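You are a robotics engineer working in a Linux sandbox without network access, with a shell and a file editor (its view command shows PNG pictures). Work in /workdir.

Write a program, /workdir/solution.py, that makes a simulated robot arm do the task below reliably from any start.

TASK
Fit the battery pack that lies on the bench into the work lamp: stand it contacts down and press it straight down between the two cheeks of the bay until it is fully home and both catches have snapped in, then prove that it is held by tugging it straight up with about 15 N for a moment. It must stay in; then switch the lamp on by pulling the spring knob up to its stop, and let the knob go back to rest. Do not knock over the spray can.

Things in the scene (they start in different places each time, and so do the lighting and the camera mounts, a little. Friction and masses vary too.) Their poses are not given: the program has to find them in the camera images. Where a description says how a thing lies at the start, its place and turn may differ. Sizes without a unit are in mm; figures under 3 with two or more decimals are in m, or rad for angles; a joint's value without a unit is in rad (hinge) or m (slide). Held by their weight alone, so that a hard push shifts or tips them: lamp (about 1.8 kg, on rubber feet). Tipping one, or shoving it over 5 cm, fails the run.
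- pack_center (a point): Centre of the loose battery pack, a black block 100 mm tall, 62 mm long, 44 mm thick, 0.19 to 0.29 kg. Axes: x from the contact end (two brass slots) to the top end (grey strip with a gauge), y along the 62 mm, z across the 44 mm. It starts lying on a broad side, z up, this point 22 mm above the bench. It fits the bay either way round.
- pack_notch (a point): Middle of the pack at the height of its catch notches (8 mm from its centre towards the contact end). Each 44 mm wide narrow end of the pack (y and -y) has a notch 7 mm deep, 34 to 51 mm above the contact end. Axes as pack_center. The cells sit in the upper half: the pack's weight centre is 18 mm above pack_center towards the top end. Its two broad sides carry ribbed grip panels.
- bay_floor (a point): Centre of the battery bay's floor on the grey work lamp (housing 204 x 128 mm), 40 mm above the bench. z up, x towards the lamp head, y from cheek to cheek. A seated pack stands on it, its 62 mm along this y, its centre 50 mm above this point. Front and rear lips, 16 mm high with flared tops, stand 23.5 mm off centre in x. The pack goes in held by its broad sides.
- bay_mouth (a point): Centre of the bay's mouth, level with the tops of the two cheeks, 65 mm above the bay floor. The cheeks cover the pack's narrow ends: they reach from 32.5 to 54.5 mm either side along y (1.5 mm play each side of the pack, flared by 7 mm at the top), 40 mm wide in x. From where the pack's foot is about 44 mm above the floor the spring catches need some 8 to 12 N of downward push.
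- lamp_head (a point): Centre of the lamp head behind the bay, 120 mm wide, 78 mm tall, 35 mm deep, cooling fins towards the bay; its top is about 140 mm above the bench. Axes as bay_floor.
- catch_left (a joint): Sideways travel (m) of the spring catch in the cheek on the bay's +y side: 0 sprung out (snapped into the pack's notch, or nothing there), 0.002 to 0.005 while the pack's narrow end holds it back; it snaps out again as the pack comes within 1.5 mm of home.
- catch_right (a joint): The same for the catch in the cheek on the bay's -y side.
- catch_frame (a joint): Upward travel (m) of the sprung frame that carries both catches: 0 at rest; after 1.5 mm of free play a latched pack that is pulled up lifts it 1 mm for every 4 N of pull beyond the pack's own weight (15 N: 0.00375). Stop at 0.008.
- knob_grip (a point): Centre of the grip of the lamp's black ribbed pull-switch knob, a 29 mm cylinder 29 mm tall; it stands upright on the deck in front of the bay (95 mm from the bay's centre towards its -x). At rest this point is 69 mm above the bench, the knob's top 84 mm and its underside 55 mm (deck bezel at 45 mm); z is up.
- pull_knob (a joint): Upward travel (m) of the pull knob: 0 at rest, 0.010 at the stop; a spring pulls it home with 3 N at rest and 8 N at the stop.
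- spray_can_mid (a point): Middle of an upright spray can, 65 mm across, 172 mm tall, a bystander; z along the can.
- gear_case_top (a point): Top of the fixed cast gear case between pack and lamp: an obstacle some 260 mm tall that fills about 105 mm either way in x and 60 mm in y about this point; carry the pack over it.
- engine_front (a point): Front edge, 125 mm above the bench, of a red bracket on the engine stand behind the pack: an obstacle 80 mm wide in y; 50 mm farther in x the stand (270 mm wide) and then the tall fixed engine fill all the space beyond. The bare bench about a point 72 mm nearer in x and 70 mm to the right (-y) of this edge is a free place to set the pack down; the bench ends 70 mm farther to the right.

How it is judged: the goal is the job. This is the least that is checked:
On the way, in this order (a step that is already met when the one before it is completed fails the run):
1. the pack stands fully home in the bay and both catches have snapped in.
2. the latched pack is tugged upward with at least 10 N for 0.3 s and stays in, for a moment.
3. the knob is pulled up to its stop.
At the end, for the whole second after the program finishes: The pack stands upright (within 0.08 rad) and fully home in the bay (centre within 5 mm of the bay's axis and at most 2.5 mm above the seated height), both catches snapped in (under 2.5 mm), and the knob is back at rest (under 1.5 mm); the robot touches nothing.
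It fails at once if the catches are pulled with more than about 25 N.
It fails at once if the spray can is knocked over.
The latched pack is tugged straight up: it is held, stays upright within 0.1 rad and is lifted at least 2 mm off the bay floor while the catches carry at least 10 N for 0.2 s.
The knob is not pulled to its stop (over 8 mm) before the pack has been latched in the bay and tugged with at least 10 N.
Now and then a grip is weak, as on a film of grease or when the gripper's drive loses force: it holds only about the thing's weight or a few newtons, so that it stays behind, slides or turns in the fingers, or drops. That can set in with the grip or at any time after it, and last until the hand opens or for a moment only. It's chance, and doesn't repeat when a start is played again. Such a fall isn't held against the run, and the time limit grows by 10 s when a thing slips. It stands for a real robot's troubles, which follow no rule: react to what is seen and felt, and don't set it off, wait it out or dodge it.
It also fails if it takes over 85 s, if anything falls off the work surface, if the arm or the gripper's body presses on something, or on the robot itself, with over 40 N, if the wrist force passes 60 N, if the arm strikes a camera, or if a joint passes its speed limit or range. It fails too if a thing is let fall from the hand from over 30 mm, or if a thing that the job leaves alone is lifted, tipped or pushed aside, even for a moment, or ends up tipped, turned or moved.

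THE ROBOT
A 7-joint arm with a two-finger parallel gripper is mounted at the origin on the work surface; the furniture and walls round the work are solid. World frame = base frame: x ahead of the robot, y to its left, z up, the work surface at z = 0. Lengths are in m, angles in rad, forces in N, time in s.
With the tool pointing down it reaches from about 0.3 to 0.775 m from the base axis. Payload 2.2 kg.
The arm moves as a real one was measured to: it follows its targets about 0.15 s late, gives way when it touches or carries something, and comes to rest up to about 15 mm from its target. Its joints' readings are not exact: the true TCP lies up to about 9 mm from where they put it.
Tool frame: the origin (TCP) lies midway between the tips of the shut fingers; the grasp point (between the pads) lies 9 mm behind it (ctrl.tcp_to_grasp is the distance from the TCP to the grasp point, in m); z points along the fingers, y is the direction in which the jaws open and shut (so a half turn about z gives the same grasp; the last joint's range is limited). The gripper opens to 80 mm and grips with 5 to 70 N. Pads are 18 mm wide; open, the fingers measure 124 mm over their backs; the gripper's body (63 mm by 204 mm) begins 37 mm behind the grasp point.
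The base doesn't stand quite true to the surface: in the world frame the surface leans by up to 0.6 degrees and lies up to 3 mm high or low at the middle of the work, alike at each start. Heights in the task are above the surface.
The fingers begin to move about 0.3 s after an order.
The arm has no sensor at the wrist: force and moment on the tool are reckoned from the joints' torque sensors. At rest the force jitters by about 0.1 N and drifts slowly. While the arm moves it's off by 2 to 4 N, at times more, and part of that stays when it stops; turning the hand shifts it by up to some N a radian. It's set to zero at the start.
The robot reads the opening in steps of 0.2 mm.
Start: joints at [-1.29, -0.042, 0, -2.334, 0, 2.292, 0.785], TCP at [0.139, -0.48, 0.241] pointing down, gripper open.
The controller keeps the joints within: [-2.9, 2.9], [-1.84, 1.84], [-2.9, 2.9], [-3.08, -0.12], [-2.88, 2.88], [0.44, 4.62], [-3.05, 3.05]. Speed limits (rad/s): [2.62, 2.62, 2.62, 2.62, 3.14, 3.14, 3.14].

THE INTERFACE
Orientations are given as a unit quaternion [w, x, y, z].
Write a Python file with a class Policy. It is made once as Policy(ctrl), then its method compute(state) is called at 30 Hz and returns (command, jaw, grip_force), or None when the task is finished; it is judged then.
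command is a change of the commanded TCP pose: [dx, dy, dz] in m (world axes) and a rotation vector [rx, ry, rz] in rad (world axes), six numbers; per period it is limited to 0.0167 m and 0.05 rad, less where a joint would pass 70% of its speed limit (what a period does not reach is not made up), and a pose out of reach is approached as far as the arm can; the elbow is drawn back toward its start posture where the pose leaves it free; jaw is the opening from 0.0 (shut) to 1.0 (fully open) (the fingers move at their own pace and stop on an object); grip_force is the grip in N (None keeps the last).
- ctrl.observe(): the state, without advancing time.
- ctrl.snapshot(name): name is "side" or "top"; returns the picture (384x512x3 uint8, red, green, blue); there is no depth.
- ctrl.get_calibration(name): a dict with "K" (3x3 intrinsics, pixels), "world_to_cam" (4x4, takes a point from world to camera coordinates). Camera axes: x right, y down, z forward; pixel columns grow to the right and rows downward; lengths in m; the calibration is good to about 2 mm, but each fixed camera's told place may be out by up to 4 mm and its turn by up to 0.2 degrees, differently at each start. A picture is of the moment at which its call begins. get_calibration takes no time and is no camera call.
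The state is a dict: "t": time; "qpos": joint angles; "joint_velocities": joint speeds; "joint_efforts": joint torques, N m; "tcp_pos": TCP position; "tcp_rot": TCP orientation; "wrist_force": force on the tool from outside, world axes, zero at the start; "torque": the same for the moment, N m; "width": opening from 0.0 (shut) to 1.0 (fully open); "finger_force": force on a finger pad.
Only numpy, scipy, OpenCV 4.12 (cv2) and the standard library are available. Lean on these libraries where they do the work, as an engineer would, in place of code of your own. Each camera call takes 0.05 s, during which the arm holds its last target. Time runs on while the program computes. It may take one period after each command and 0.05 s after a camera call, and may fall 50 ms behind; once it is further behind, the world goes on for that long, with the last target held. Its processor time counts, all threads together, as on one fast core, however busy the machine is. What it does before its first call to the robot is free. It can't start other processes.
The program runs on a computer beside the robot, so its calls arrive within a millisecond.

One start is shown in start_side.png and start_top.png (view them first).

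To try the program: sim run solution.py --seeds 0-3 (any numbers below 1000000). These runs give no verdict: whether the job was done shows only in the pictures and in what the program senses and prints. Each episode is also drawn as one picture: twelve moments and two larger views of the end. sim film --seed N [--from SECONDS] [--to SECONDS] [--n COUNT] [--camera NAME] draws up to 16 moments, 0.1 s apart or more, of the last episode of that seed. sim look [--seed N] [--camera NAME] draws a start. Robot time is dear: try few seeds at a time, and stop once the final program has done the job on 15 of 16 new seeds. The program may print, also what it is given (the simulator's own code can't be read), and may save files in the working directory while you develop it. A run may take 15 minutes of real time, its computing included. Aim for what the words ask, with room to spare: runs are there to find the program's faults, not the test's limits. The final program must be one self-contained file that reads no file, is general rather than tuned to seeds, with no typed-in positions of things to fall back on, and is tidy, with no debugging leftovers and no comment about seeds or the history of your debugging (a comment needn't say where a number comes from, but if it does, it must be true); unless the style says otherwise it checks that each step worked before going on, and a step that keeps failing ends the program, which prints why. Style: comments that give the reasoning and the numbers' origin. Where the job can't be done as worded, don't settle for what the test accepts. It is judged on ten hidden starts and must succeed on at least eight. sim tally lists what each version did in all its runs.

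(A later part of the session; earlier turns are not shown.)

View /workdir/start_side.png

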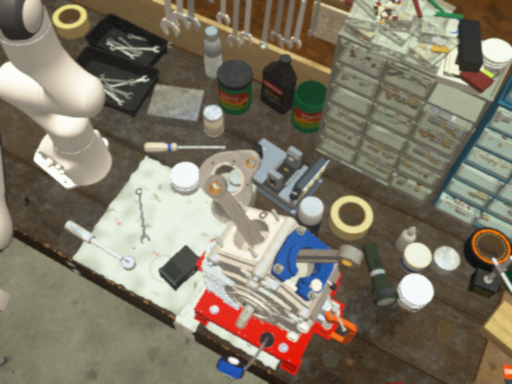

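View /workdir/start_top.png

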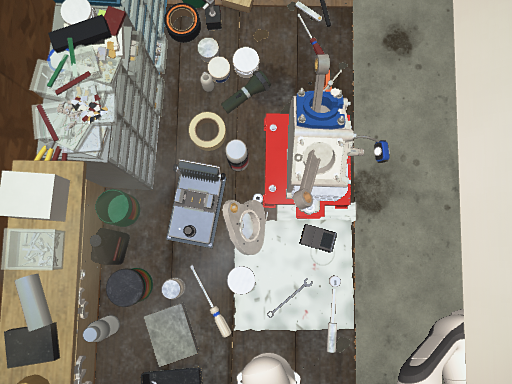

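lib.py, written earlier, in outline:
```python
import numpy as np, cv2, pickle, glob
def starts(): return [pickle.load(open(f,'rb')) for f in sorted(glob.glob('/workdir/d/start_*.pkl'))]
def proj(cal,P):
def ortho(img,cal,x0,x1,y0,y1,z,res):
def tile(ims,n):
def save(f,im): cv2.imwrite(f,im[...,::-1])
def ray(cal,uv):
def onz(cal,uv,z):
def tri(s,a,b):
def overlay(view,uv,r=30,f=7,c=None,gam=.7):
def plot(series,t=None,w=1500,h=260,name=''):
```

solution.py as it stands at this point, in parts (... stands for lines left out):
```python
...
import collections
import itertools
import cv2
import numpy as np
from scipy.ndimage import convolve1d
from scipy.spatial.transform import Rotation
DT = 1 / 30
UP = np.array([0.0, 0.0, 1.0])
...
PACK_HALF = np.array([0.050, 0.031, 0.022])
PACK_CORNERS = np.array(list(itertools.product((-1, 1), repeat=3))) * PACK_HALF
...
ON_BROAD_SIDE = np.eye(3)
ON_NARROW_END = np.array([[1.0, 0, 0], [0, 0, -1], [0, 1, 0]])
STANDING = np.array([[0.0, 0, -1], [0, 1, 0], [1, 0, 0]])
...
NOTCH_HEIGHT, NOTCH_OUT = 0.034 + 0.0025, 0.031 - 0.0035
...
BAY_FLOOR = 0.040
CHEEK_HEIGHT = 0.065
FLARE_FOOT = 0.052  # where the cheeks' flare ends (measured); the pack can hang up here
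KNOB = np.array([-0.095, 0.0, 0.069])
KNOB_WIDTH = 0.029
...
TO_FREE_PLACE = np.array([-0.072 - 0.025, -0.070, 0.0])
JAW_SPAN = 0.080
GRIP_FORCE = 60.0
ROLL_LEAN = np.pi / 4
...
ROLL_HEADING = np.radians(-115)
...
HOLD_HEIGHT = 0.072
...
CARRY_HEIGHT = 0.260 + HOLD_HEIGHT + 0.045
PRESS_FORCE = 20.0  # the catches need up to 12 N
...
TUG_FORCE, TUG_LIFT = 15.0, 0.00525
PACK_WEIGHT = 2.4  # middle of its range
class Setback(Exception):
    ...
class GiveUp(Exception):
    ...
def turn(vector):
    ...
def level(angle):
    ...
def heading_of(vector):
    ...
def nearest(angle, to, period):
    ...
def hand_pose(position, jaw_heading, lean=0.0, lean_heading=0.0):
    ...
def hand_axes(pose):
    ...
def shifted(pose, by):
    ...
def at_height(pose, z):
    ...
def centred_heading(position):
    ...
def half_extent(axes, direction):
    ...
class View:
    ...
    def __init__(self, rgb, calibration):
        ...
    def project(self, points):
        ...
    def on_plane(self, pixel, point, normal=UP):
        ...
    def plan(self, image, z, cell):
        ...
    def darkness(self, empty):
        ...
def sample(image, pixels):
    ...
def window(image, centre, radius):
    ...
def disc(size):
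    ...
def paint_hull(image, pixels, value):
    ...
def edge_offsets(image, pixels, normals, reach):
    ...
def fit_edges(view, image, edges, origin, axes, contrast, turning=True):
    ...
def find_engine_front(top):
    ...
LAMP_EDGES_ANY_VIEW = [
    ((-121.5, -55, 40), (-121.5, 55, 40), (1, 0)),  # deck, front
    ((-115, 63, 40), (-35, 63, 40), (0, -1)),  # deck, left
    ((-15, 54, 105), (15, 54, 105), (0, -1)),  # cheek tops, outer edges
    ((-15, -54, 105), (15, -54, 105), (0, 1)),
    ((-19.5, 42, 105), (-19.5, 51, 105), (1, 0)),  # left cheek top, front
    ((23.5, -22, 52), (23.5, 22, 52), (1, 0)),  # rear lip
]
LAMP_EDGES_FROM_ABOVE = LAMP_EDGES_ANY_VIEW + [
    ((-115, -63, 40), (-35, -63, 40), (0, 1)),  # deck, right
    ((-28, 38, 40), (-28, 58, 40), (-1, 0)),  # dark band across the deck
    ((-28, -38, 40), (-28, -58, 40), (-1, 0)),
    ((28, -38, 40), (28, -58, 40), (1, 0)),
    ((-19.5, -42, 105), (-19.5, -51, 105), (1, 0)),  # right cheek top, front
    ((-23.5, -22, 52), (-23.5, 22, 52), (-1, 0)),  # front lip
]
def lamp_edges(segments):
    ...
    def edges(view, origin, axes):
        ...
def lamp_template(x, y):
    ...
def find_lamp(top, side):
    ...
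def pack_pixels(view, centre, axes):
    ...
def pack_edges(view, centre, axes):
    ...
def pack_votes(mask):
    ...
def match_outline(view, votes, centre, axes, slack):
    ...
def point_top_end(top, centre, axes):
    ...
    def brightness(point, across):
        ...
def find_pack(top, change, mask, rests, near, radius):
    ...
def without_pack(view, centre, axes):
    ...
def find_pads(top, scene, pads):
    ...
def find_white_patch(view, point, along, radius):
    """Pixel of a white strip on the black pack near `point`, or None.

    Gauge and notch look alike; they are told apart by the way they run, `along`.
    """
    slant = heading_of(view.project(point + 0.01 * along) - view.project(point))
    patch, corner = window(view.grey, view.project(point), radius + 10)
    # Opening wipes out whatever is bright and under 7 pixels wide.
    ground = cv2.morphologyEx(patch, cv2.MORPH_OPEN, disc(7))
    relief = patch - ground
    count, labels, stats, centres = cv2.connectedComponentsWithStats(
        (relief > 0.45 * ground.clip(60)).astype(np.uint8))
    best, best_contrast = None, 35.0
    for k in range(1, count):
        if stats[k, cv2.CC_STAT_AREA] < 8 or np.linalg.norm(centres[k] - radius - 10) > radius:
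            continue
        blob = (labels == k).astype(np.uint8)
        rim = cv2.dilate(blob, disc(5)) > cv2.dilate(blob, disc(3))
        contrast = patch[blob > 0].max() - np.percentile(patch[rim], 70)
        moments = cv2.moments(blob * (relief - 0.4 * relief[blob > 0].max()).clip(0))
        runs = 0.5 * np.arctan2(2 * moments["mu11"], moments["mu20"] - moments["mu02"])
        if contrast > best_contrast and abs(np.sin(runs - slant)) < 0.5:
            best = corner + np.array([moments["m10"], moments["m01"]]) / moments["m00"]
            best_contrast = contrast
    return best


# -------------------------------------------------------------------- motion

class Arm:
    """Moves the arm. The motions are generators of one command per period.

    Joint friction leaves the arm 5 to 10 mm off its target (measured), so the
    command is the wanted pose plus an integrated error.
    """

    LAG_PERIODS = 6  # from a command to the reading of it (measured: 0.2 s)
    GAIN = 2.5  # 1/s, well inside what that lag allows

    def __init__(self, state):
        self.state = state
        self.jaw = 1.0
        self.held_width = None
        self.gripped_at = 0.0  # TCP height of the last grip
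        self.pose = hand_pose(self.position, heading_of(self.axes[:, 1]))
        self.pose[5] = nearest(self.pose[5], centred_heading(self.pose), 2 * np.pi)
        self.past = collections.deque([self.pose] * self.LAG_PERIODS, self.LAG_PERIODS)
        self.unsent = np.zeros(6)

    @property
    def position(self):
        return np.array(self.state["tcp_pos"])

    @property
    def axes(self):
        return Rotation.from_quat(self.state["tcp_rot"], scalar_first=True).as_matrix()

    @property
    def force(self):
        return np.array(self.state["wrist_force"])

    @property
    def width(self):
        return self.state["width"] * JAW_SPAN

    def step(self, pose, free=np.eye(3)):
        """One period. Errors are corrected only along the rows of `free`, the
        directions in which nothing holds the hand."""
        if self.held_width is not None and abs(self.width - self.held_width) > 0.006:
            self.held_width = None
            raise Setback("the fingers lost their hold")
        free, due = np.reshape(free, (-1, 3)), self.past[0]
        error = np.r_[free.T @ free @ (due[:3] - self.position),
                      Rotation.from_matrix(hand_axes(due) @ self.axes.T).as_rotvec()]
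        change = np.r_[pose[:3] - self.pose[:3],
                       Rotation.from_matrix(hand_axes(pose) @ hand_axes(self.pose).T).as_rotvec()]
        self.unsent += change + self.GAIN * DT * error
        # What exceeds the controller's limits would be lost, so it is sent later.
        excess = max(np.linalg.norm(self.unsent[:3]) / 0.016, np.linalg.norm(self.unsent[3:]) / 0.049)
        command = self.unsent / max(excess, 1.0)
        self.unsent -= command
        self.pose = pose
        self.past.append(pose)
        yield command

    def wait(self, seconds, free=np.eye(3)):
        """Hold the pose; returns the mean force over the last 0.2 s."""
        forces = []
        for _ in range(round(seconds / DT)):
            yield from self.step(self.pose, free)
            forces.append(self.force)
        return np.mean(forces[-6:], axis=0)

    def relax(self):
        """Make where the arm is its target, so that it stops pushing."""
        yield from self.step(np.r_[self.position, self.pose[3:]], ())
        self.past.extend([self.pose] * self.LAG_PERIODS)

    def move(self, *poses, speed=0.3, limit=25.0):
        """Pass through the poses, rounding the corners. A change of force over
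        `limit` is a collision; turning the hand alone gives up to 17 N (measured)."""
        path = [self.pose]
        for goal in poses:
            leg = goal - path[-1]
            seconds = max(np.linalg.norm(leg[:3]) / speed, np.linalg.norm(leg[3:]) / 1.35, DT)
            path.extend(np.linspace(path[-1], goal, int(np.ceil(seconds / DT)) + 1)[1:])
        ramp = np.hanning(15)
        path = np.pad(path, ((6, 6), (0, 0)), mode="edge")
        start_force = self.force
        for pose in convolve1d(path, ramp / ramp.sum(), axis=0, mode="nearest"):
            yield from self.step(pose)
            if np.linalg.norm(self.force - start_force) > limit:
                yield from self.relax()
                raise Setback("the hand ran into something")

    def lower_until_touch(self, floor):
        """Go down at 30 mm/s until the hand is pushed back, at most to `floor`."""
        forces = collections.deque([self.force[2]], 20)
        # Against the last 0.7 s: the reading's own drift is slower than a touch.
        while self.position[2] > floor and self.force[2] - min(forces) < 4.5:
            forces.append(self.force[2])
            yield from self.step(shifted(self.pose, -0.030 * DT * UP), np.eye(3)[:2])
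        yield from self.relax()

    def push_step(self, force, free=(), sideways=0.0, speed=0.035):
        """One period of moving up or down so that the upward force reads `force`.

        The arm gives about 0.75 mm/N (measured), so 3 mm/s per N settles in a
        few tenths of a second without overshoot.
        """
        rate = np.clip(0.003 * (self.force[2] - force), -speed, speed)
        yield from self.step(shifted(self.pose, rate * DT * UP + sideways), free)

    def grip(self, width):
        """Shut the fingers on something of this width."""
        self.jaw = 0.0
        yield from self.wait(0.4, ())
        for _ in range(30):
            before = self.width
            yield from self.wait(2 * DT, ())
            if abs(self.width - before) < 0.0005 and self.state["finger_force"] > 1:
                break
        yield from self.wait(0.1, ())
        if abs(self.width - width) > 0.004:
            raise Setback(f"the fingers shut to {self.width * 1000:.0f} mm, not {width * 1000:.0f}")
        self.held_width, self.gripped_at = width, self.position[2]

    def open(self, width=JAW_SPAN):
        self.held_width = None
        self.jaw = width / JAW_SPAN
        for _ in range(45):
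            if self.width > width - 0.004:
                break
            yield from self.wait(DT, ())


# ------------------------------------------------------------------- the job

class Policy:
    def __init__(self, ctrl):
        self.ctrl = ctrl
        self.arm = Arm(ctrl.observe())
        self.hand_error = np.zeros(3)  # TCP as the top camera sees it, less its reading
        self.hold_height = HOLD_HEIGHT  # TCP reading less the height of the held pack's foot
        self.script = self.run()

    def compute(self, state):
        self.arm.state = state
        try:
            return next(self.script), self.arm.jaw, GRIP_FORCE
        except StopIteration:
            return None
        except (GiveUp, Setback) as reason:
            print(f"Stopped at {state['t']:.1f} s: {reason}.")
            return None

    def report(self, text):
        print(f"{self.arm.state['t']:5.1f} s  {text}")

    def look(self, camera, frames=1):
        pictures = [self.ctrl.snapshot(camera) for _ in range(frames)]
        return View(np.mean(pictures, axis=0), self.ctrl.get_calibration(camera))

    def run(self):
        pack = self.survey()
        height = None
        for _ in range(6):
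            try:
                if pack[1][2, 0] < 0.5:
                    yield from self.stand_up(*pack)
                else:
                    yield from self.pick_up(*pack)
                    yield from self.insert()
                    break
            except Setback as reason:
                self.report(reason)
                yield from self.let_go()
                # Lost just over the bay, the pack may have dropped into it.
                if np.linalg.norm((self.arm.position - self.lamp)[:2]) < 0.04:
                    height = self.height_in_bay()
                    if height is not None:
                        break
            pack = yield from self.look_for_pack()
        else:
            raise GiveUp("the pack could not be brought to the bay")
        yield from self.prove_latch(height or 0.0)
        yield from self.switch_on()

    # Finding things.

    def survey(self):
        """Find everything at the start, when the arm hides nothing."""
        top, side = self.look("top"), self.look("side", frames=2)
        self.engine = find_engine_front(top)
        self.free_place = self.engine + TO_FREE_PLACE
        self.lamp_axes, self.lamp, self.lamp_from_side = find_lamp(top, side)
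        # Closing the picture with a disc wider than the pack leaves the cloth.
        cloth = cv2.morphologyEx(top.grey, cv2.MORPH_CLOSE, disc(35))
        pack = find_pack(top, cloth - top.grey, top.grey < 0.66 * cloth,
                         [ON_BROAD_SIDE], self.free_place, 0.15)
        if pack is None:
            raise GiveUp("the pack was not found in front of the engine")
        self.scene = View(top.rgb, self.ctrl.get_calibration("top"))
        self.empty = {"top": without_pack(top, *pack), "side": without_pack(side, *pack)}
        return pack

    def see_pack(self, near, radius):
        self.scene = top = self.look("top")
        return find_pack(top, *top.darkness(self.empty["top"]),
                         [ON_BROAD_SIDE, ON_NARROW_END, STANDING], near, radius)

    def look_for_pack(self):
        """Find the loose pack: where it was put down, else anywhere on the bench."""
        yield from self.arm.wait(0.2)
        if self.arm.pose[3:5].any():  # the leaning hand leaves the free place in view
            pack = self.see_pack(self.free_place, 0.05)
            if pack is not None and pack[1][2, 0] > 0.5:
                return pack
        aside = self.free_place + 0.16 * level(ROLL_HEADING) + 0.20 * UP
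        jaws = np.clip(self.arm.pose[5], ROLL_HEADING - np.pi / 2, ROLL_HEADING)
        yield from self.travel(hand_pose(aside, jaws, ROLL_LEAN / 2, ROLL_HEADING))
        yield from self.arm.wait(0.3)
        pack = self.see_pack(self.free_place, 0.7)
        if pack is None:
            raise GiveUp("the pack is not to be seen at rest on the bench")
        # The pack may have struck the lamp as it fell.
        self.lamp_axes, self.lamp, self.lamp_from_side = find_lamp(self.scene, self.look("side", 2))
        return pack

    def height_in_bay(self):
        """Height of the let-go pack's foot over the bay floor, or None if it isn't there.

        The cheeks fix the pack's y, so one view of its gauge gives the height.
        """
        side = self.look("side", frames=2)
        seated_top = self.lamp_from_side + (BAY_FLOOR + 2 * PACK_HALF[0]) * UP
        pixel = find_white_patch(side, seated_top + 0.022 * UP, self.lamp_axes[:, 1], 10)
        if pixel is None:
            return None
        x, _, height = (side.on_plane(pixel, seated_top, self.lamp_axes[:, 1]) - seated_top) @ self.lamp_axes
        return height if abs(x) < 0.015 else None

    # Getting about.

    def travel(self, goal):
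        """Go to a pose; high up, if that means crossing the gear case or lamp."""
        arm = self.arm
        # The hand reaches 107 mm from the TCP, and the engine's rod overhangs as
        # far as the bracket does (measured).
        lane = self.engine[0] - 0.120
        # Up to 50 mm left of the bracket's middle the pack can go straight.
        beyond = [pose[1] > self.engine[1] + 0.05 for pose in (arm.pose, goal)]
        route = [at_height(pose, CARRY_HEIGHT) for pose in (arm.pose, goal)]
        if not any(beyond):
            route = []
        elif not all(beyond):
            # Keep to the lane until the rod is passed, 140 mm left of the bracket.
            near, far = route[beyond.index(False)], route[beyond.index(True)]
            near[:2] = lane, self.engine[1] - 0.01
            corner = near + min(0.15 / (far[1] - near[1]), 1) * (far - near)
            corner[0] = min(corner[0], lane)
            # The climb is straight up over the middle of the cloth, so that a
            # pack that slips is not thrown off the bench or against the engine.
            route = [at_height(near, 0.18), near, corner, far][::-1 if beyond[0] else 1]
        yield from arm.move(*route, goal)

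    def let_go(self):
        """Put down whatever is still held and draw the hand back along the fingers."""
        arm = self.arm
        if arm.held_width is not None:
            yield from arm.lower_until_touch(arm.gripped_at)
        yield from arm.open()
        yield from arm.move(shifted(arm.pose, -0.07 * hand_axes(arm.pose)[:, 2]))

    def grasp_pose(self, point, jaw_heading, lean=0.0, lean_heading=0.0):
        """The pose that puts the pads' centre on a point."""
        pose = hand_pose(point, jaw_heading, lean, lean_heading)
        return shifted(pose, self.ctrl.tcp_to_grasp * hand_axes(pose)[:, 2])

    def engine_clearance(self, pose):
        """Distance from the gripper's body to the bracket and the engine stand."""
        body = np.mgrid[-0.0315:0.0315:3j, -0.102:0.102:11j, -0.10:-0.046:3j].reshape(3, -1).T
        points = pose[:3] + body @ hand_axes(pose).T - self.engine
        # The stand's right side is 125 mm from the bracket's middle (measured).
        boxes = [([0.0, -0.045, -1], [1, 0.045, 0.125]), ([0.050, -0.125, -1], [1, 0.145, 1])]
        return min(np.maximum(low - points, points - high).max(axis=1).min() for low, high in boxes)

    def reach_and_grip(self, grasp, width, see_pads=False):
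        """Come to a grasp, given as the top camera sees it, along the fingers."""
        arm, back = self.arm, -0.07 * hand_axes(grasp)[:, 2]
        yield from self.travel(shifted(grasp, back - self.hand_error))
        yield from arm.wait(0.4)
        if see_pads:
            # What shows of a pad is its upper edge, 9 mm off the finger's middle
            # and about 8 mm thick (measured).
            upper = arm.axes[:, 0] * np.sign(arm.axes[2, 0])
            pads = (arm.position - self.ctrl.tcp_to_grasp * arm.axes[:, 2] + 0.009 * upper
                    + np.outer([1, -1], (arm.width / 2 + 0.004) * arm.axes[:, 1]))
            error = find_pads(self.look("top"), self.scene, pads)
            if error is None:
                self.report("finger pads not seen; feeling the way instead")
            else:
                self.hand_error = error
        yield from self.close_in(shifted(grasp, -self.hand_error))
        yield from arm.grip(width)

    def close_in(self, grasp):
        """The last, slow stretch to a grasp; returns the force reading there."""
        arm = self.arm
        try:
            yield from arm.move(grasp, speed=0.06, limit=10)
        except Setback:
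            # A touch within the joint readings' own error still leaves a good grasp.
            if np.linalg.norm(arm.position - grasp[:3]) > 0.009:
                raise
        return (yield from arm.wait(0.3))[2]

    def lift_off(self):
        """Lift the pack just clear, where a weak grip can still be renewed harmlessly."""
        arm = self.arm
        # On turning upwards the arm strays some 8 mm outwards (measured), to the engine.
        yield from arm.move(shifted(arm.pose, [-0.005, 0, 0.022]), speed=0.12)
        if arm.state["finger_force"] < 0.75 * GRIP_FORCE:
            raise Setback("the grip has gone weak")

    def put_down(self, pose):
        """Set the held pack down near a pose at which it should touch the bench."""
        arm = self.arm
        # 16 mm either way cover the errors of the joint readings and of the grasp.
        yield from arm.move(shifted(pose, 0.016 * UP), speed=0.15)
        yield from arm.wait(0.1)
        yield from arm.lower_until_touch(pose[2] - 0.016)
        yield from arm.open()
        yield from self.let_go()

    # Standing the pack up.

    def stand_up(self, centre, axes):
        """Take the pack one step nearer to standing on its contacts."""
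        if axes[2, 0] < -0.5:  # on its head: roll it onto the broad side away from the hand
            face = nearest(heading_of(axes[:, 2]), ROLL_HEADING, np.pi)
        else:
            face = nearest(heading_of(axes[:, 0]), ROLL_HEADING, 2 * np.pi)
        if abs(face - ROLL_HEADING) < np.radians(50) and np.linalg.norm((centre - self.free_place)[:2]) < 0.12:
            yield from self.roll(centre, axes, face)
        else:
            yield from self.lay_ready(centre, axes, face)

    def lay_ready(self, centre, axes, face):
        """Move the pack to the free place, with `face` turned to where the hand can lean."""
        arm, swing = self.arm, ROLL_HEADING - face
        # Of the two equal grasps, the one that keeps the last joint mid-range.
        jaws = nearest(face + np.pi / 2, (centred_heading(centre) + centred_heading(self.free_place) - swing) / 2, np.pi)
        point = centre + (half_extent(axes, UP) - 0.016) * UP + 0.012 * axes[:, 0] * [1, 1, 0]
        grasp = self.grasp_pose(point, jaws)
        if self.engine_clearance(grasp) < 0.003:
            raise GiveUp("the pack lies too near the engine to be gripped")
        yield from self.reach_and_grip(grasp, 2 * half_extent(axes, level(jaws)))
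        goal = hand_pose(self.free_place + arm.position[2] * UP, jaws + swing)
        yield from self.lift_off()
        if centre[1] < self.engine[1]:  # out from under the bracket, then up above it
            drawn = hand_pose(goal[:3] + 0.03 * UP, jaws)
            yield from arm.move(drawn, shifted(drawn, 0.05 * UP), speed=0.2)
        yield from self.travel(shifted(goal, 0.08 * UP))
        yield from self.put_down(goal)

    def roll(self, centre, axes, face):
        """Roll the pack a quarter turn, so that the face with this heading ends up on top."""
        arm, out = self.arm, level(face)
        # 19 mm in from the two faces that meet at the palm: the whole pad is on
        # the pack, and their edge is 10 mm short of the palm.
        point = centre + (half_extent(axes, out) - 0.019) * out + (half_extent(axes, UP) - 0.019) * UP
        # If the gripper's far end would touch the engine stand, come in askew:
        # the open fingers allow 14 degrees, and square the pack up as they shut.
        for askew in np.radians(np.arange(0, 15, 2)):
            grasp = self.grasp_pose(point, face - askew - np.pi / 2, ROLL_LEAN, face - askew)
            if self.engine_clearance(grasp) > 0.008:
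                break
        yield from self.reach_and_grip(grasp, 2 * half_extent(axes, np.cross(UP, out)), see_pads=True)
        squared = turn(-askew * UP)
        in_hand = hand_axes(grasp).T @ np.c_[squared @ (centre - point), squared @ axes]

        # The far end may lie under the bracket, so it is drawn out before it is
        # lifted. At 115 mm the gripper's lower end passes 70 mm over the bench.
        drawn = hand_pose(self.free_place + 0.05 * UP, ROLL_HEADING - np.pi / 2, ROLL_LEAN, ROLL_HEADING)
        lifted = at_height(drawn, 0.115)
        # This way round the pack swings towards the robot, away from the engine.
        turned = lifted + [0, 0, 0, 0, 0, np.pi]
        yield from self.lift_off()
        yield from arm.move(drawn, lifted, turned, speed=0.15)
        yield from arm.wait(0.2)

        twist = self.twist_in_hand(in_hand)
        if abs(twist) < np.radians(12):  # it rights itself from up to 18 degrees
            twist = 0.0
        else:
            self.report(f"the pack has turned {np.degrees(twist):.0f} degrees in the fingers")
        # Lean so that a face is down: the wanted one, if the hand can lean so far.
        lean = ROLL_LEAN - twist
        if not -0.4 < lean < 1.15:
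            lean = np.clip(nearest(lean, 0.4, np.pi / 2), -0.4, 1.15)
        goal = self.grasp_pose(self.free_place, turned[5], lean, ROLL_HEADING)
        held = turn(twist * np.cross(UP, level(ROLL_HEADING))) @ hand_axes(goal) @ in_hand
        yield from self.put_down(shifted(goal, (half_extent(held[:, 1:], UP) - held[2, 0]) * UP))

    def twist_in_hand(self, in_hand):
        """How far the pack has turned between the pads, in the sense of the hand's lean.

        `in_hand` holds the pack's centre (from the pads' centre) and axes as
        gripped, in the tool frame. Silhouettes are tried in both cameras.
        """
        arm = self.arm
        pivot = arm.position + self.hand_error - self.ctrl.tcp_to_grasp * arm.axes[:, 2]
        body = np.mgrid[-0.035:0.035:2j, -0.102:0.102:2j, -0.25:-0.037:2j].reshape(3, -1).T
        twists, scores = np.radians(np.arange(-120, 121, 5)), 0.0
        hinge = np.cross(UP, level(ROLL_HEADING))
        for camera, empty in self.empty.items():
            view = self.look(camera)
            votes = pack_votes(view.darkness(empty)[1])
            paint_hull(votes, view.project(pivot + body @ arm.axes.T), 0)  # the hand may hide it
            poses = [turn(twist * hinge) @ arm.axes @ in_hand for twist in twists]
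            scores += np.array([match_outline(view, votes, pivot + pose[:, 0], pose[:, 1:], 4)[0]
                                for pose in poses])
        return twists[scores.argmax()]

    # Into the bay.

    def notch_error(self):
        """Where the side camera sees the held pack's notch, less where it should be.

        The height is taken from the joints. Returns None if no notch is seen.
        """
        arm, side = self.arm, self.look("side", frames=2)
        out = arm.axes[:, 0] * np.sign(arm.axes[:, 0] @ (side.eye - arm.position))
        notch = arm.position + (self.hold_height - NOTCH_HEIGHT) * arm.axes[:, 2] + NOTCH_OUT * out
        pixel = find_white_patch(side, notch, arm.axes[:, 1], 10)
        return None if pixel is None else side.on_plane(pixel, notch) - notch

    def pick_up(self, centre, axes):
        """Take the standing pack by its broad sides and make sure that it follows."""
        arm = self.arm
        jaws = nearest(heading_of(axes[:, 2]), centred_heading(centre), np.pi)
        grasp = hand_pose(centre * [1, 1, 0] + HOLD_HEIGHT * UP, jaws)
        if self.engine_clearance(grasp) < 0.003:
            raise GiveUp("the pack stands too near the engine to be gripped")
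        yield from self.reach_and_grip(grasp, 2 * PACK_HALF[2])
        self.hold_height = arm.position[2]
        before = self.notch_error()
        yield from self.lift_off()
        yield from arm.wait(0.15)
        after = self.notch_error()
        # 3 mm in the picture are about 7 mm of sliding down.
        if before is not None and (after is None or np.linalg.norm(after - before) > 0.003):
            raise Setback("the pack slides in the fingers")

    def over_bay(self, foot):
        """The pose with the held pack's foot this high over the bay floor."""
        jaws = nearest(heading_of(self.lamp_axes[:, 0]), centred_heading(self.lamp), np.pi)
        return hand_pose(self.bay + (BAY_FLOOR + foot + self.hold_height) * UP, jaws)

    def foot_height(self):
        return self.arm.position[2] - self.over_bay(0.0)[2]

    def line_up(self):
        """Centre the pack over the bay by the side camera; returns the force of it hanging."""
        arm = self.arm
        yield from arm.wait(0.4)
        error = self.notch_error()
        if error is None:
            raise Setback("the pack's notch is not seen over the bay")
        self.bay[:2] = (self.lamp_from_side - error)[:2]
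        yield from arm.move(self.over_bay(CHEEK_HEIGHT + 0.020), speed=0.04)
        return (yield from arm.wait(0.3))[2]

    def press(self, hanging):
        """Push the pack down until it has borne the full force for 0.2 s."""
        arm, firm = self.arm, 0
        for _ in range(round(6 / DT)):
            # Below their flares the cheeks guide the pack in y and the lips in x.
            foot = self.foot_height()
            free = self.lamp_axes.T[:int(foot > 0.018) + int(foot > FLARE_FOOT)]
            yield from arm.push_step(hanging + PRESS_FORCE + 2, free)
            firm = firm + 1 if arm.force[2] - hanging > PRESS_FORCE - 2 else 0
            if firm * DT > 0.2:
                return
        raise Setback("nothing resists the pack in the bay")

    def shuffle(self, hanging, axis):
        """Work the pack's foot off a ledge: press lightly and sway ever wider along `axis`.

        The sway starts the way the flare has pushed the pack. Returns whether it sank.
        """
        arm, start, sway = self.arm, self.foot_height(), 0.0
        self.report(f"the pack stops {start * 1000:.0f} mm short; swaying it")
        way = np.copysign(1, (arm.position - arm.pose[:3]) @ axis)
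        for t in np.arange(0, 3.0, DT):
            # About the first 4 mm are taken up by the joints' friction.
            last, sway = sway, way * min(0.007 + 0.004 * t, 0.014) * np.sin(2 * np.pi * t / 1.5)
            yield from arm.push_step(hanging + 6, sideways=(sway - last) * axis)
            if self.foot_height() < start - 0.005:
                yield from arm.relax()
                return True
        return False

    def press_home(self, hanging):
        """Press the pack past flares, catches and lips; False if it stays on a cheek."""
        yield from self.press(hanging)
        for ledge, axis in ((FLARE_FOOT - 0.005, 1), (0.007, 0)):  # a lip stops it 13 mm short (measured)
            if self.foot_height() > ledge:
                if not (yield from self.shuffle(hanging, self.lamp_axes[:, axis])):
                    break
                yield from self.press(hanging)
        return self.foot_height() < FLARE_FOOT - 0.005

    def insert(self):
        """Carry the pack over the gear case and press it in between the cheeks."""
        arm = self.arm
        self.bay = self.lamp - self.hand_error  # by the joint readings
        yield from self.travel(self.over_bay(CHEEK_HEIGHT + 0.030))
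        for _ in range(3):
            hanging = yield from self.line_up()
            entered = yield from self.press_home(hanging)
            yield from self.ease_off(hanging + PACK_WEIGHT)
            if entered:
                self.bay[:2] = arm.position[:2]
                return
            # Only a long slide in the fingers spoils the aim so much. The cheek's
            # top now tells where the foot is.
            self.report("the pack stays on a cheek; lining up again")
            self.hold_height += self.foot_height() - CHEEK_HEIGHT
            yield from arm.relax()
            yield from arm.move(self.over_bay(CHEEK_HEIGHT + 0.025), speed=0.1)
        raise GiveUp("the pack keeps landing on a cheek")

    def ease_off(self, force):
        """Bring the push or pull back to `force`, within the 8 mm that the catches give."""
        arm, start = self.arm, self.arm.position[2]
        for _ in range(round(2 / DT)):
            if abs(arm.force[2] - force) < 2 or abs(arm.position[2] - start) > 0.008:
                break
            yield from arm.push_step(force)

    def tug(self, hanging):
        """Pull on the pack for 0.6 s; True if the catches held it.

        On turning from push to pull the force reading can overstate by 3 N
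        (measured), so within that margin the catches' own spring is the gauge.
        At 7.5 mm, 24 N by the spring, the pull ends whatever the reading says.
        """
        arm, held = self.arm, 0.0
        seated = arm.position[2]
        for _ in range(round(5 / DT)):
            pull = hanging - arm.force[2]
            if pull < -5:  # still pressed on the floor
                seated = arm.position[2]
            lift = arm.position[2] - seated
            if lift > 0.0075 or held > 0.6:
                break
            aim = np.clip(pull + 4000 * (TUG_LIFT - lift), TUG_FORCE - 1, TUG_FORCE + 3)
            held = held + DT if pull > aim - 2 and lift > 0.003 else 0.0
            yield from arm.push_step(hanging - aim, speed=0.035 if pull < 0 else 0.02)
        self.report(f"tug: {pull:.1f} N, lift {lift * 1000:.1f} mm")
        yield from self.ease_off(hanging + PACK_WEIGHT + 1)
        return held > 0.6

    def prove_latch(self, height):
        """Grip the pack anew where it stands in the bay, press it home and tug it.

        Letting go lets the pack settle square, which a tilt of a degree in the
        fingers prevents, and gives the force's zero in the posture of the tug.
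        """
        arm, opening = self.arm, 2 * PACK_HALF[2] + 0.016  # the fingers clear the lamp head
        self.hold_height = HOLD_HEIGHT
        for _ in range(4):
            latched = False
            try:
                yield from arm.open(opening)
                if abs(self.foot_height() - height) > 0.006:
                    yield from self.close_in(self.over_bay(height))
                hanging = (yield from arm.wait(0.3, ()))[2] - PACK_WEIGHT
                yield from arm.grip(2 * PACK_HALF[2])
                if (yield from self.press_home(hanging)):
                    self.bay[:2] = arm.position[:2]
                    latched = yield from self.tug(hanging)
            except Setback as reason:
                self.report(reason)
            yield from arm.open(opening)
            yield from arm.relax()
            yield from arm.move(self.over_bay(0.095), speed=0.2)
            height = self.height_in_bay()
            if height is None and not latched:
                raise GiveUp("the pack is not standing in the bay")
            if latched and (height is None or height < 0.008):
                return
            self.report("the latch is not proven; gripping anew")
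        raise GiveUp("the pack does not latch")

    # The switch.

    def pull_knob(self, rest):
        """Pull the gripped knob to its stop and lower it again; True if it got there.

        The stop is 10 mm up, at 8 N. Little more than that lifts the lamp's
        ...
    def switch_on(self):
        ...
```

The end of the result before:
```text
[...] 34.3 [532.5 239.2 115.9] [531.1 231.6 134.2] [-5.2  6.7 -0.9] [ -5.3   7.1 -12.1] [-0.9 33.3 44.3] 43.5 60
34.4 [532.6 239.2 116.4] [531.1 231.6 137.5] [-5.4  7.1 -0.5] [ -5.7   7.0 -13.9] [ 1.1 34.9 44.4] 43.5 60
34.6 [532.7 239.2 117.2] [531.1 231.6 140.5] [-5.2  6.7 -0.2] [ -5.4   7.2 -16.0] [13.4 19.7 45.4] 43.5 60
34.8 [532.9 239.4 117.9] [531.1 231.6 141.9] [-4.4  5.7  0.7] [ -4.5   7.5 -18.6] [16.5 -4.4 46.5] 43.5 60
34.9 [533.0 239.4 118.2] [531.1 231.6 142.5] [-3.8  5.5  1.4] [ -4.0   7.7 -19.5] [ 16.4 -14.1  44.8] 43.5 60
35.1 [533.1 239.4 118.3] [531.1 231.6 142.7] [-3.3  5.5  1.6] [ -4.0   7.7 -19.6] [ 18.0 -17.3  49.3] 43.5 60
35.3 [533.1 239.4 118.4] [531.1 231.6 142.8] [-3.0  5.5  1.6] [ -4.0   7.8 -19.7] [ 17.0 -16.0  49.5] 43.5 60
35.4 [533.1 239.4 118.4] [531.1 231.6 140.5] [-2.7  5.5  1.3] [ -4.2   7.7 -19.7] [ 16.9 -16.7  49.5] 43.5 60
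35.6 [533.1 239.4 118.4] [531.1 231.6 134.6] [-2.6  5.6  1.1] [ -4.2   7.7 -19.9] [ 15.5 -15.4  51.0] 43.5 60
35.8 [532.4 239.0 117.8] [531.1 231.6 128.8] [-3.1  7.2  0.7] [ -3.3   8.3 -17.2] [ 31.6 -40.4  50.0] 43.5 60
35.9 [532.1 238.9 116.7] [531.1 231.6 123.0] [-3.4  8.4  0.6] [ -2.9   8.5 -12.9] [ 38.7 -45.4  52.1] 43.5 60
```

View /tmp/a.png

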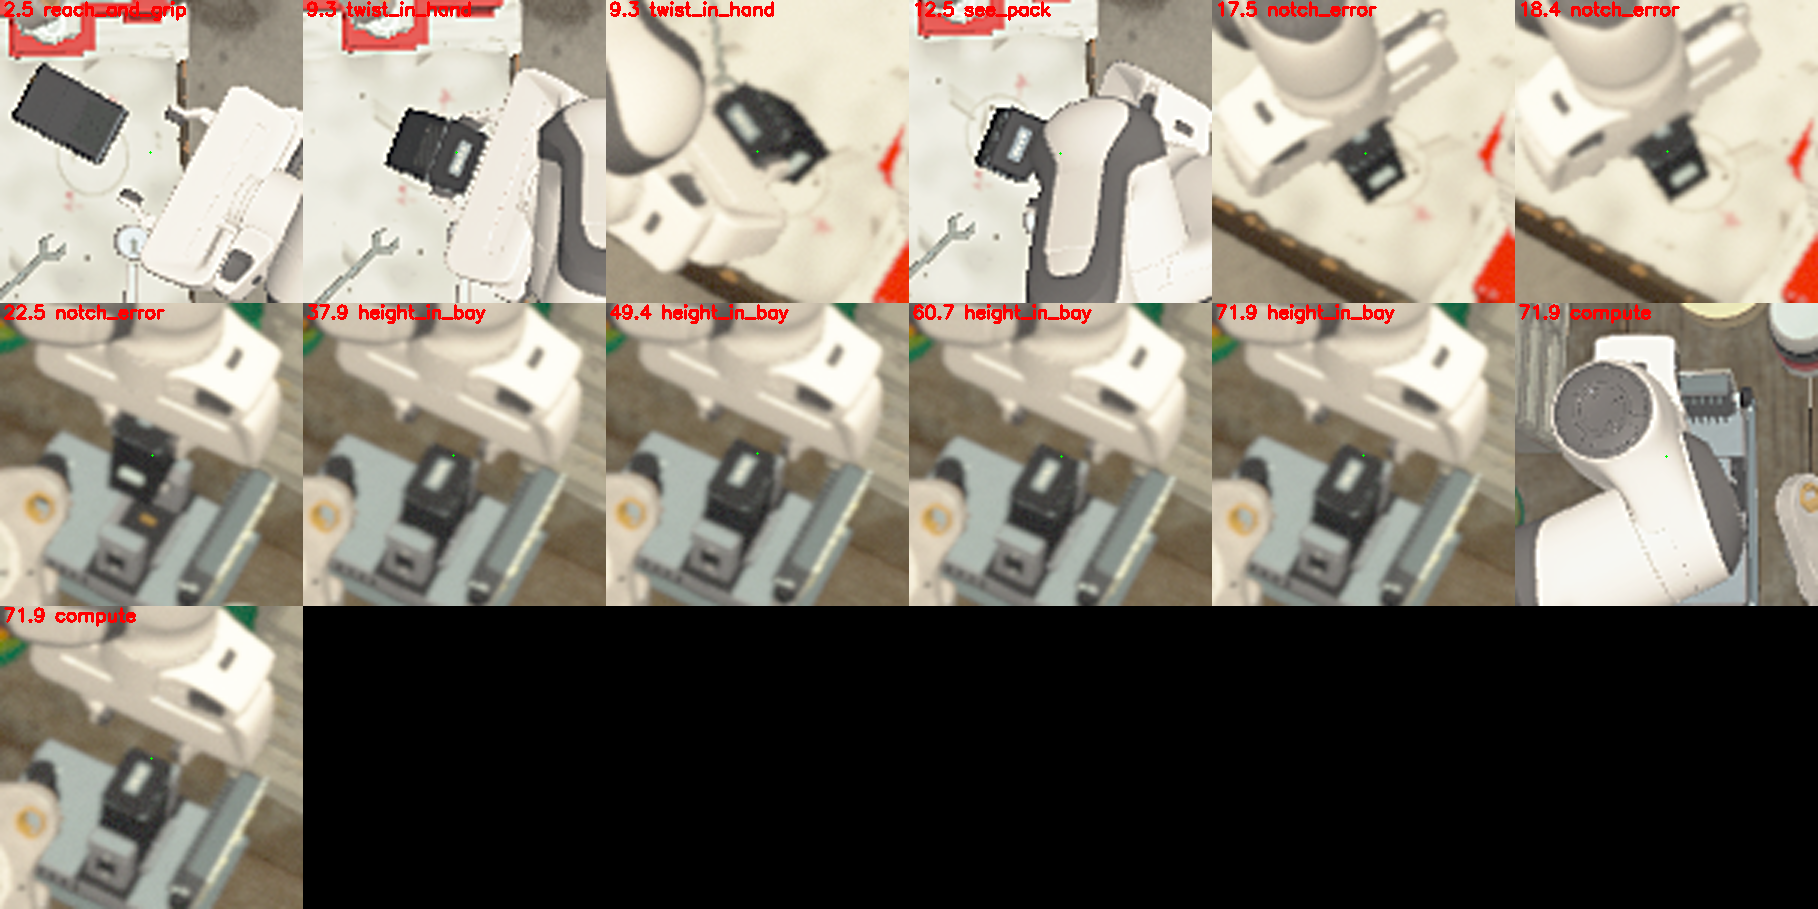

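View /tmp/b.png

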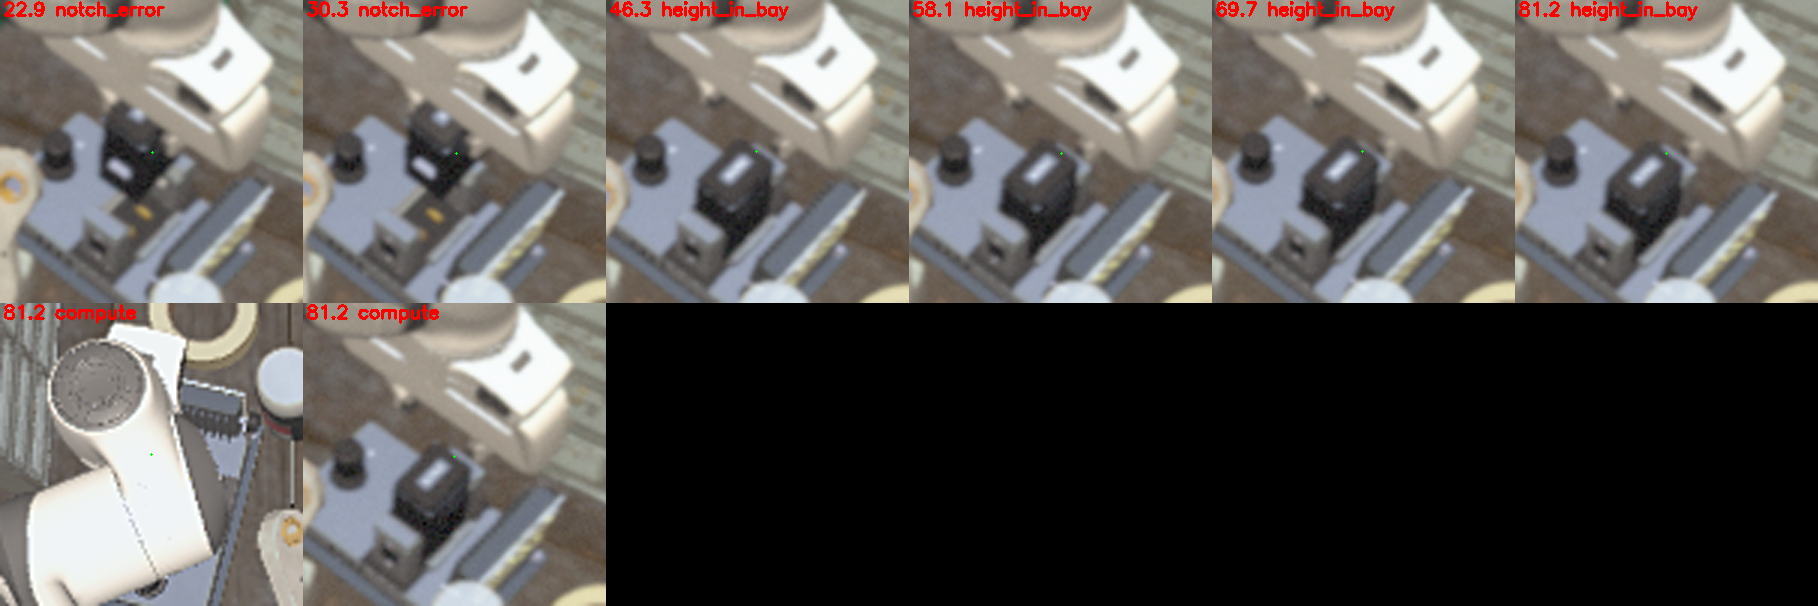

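```bash
cd /workdir; cat > e4.py <<'E'
exec(open('ed.py').read())
between("    def line_up","    def tug(self",'''    def line_up(self):
        """Centre the pack over the bay by the side camera."""
        yield from self.arm.wait(0.4)
        error = self.notch_error()
        if error is None:
            raise Setback("the pack's notch is not seen over the bay")
        # Aim 2 mm to the right. A push bends the arm outwards, which takes the foot
        # off the ledge under the right flare but wedges it on the left one (measured).
        self.bay[:2] = (self.lamp_from_side - error - 0.002 * self.lamp_axes[:, 1])[:2]

    def press(self, hanging):
        """Push the pack down until it has borne the full force for 0.2 s.

        `hanging` is the force reading with the pack hanging free in the fingers.
        """
        arm, firm = self.arm, 0
        for _ in range(round(6 / DT)):
            # Steering against a flare, a cheek or a lip would only shove the lamp.
            foot, push = self.foot_height(), arm.force[2] - hanging[2]
            free = self.lamp_axes.T[:int(foot > 0.018) + int(foot > FLARE_FOOT)] if push < 4 else ()
            yield from arm.push_step(hanging[2] + PRESS_FORCE + 2, free)
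            firm = firm + 1 if push > PRESS_FORCE - 2 else 0
            if firm * DT > 0.2:
                return
        raise Setback("nothing resists the pack in the bay")

    def press_past_lips(self, hanging):
        """If the foot has stopped on a lip, sway it in x under a light load and press again."""
        arm, start, axis = self.arm, self.foot_height(), self.lamp_axes[:, 0]
        if start < 0.005:  # a lip stops it 7 to 13 mm short (measured)
            return
        self.report(f"the pack stops {start * 1000:.0f} mm short; swaying it")
        way, centre = 1, arm.position @ axis
        for _ in range(round(3.5 / DT)):
            # The lamp slides at about 9 N sideways (measured).
            resisted = way * (hanging - arm.force) @ axis > 6 and arm.force[2] < hanging[2] + 8
            if resisted or way * (arm.position @ axis - centre) > 0.005:
                way = -way
            yield from arm.push_step(hanging[2] + 4, sideways=0.018 * DT * way * axis)
            if self.foot_height() < start - 0.004:
                break
        yield from arm.relax()
        yield from self.press(hanging)

    def insert(self):
        """Carry the pack over the gear case and press it in between the cheeks."""
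        arm, across = self.arm, self.lamp_axes[:, 1]
        self.bay = self.lamp - self.hand_error  # by the joint readings
        yield from self.travel(self.over_bay(CHEEK_HEIGHT + 0.030))
        yield from self.line_up()
        for _ in range(5):
            yield from arm.move(self.over_bay(CHEEK_HEIGHT + 0.020), speed=0.06, limit=35)
            hanging = yield from arm.wait(0.3)
            yield from self.press(hanging)
            if self.foot_height() < FLARE_FOOT - 0.005:
                break
            # Go on the way the flare pushes. With no push, go right: a pack that
            # has slid down in the fingers looks further right than it is.
            self.report("the pack stops on a cheek; aiming anew")
            way = 1 if (arm.force - hanging) @ across > 1 else -1
            self.bay[:2] += ((arm.position - self.bay) @ across + way * 0.003) * across[:2]
        else:
            raise GiveUp("the pack keeps landing on a cheek")
        yield from self.press_past_lips(hanging)
        yield from self.ease_off(hanging[2] + PACK_WEIGHT)
        self.bay[:2] = arm.position[:2]

    def ease_off(self, force):
        """Bring the push or pull back to `force`, within the 8 mm that the catches give."""
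        arm, start = self.arm, self.arm.position[2]
        for _ in range(round(2 / DT)):
            if abs(arm.force[2] - force) < 2 or abs(arm.position[2] - start) > 0.008:
                break
            yield from arm.push_step(force)

''')
between("                hanging = (yield from arm.wait(0.3, ()))[2]","    # The switch.",'''                hanging = (yield from arm.wait(0.3, ())) - PACK_WEIGHT * UP
                yield from arm.grip(2 * PACK_HALF[2])
                yield from self.press(hanging)
                yield from self.press_past_lips(hanging)
                self.bay[:2] = arm.position[:2]
                latched = yield from self.tug(hanging[2])
            except Setback as reason:
                self.report(reason)
            yield from arm.open(opening)
            yield from arm.relax()
            yield from arm.move(self.over_bay(0.095), speed=0.2)
            if latched:
                return
            height = self.height_in_bay()
            if height is None:
                raise GiveUp("the pack is not standing in the bay")
            # The picture is good to about 5 mm (measured).
            height = height if height > 0.007 else 0.0
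            self.report("the latch is not proven; gripping anew")
        raise GiveUp("the pack does not latch")

''')
rep('''        seated_top = self.lamp_from_side + (BAY''','''        # The lamp may have been nudged since the start.
        lamp, _, fit = fit_edges(side, side.grey, lamp_edges(LAMP_EDGES_ANY_VIEW),
                                 self.lamp_from_side, self.lamp_axes, 10, turning=False)
        seated_top = (lamp if fit > 0.35 else self.lamp_from_side) + (BAY''')
rep("        if self.arm.pose[3:5].any():  # the leaning hand leaves the free place in view","        if np.linalg.norm(self.arm.pose[3:5]) > 0.7:  # leaning so far, it leaves the free place in view")
open('solution.py','w').write(s)
E
python3 e4.py; cat > t8.py <<'E'
from lib import *;from solution import *
np.set_printoptions(precision=1,suppress=True,linewidth=200)
for f in glob.glob('d/run_*'):
    log,pics,notes=pickle.load(open(f,'rb'));V=lambda o:View(o['rgb'],o['cal'])
    A,L,LS=find_lamp(V(pics[0]),V(pics[1]))
    for o in pics:
        if o['tag']=='height_in_bay':
            P=Policy.__new__(Policy);P.lamp_axes,P.lamp_from_side=A,LS;P.look=lambda *a,**k:V(o);v=V(o)
            l,_,q=fit_edges(v,v.grey,lamp_edges(LAMP_EDGES_ANY_VIEW),LS,A,10,turning=False);h=P.height_in_bay();print(f,(l-LS)@A*1e3,round(q,2),h and round(h*1e3,1))
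E
python3 t8.py
```

```text
d/run_430_472.pkl [-0. -1.  0.] 0.75 4.7
d/run_412_520.pkl [-3.5  7.3  0. ] 0.48 12.6
d/run_412_520.pkl [-3.3  7.4  0. ] 0.5 10.8
d/run_412_520.pkl [-5.5  7.3  0. ] 0.52 9.5
d/run_412_520.pkl [-7.2  7.   0. ] 0.52 8.0
d/run_389_477.pkl [0.1 0.3 0. ] 0.61 None
d/run_389_477.pkl [ 0.2 -0.2  0. ] 0.6 None
d/run_400_505.pkl [-0.8 -0.5  0. ] 0.63 3.3
d/run_387_542.pkl [0.1 6.7 0. ] 0.62 6.1
d/run_387_542.pkl [1.2 7.2 0. ] 0.63 5.4
d/run_387_542.pkl [2.6 7.4 0. ] 0.65 5.3
d/run_387_542.pkl [6.1 5.9 0. ] 0.71 3.6
d/run_396_463.pkl [-0.   0.1  0. ] 0.71 5.1
```

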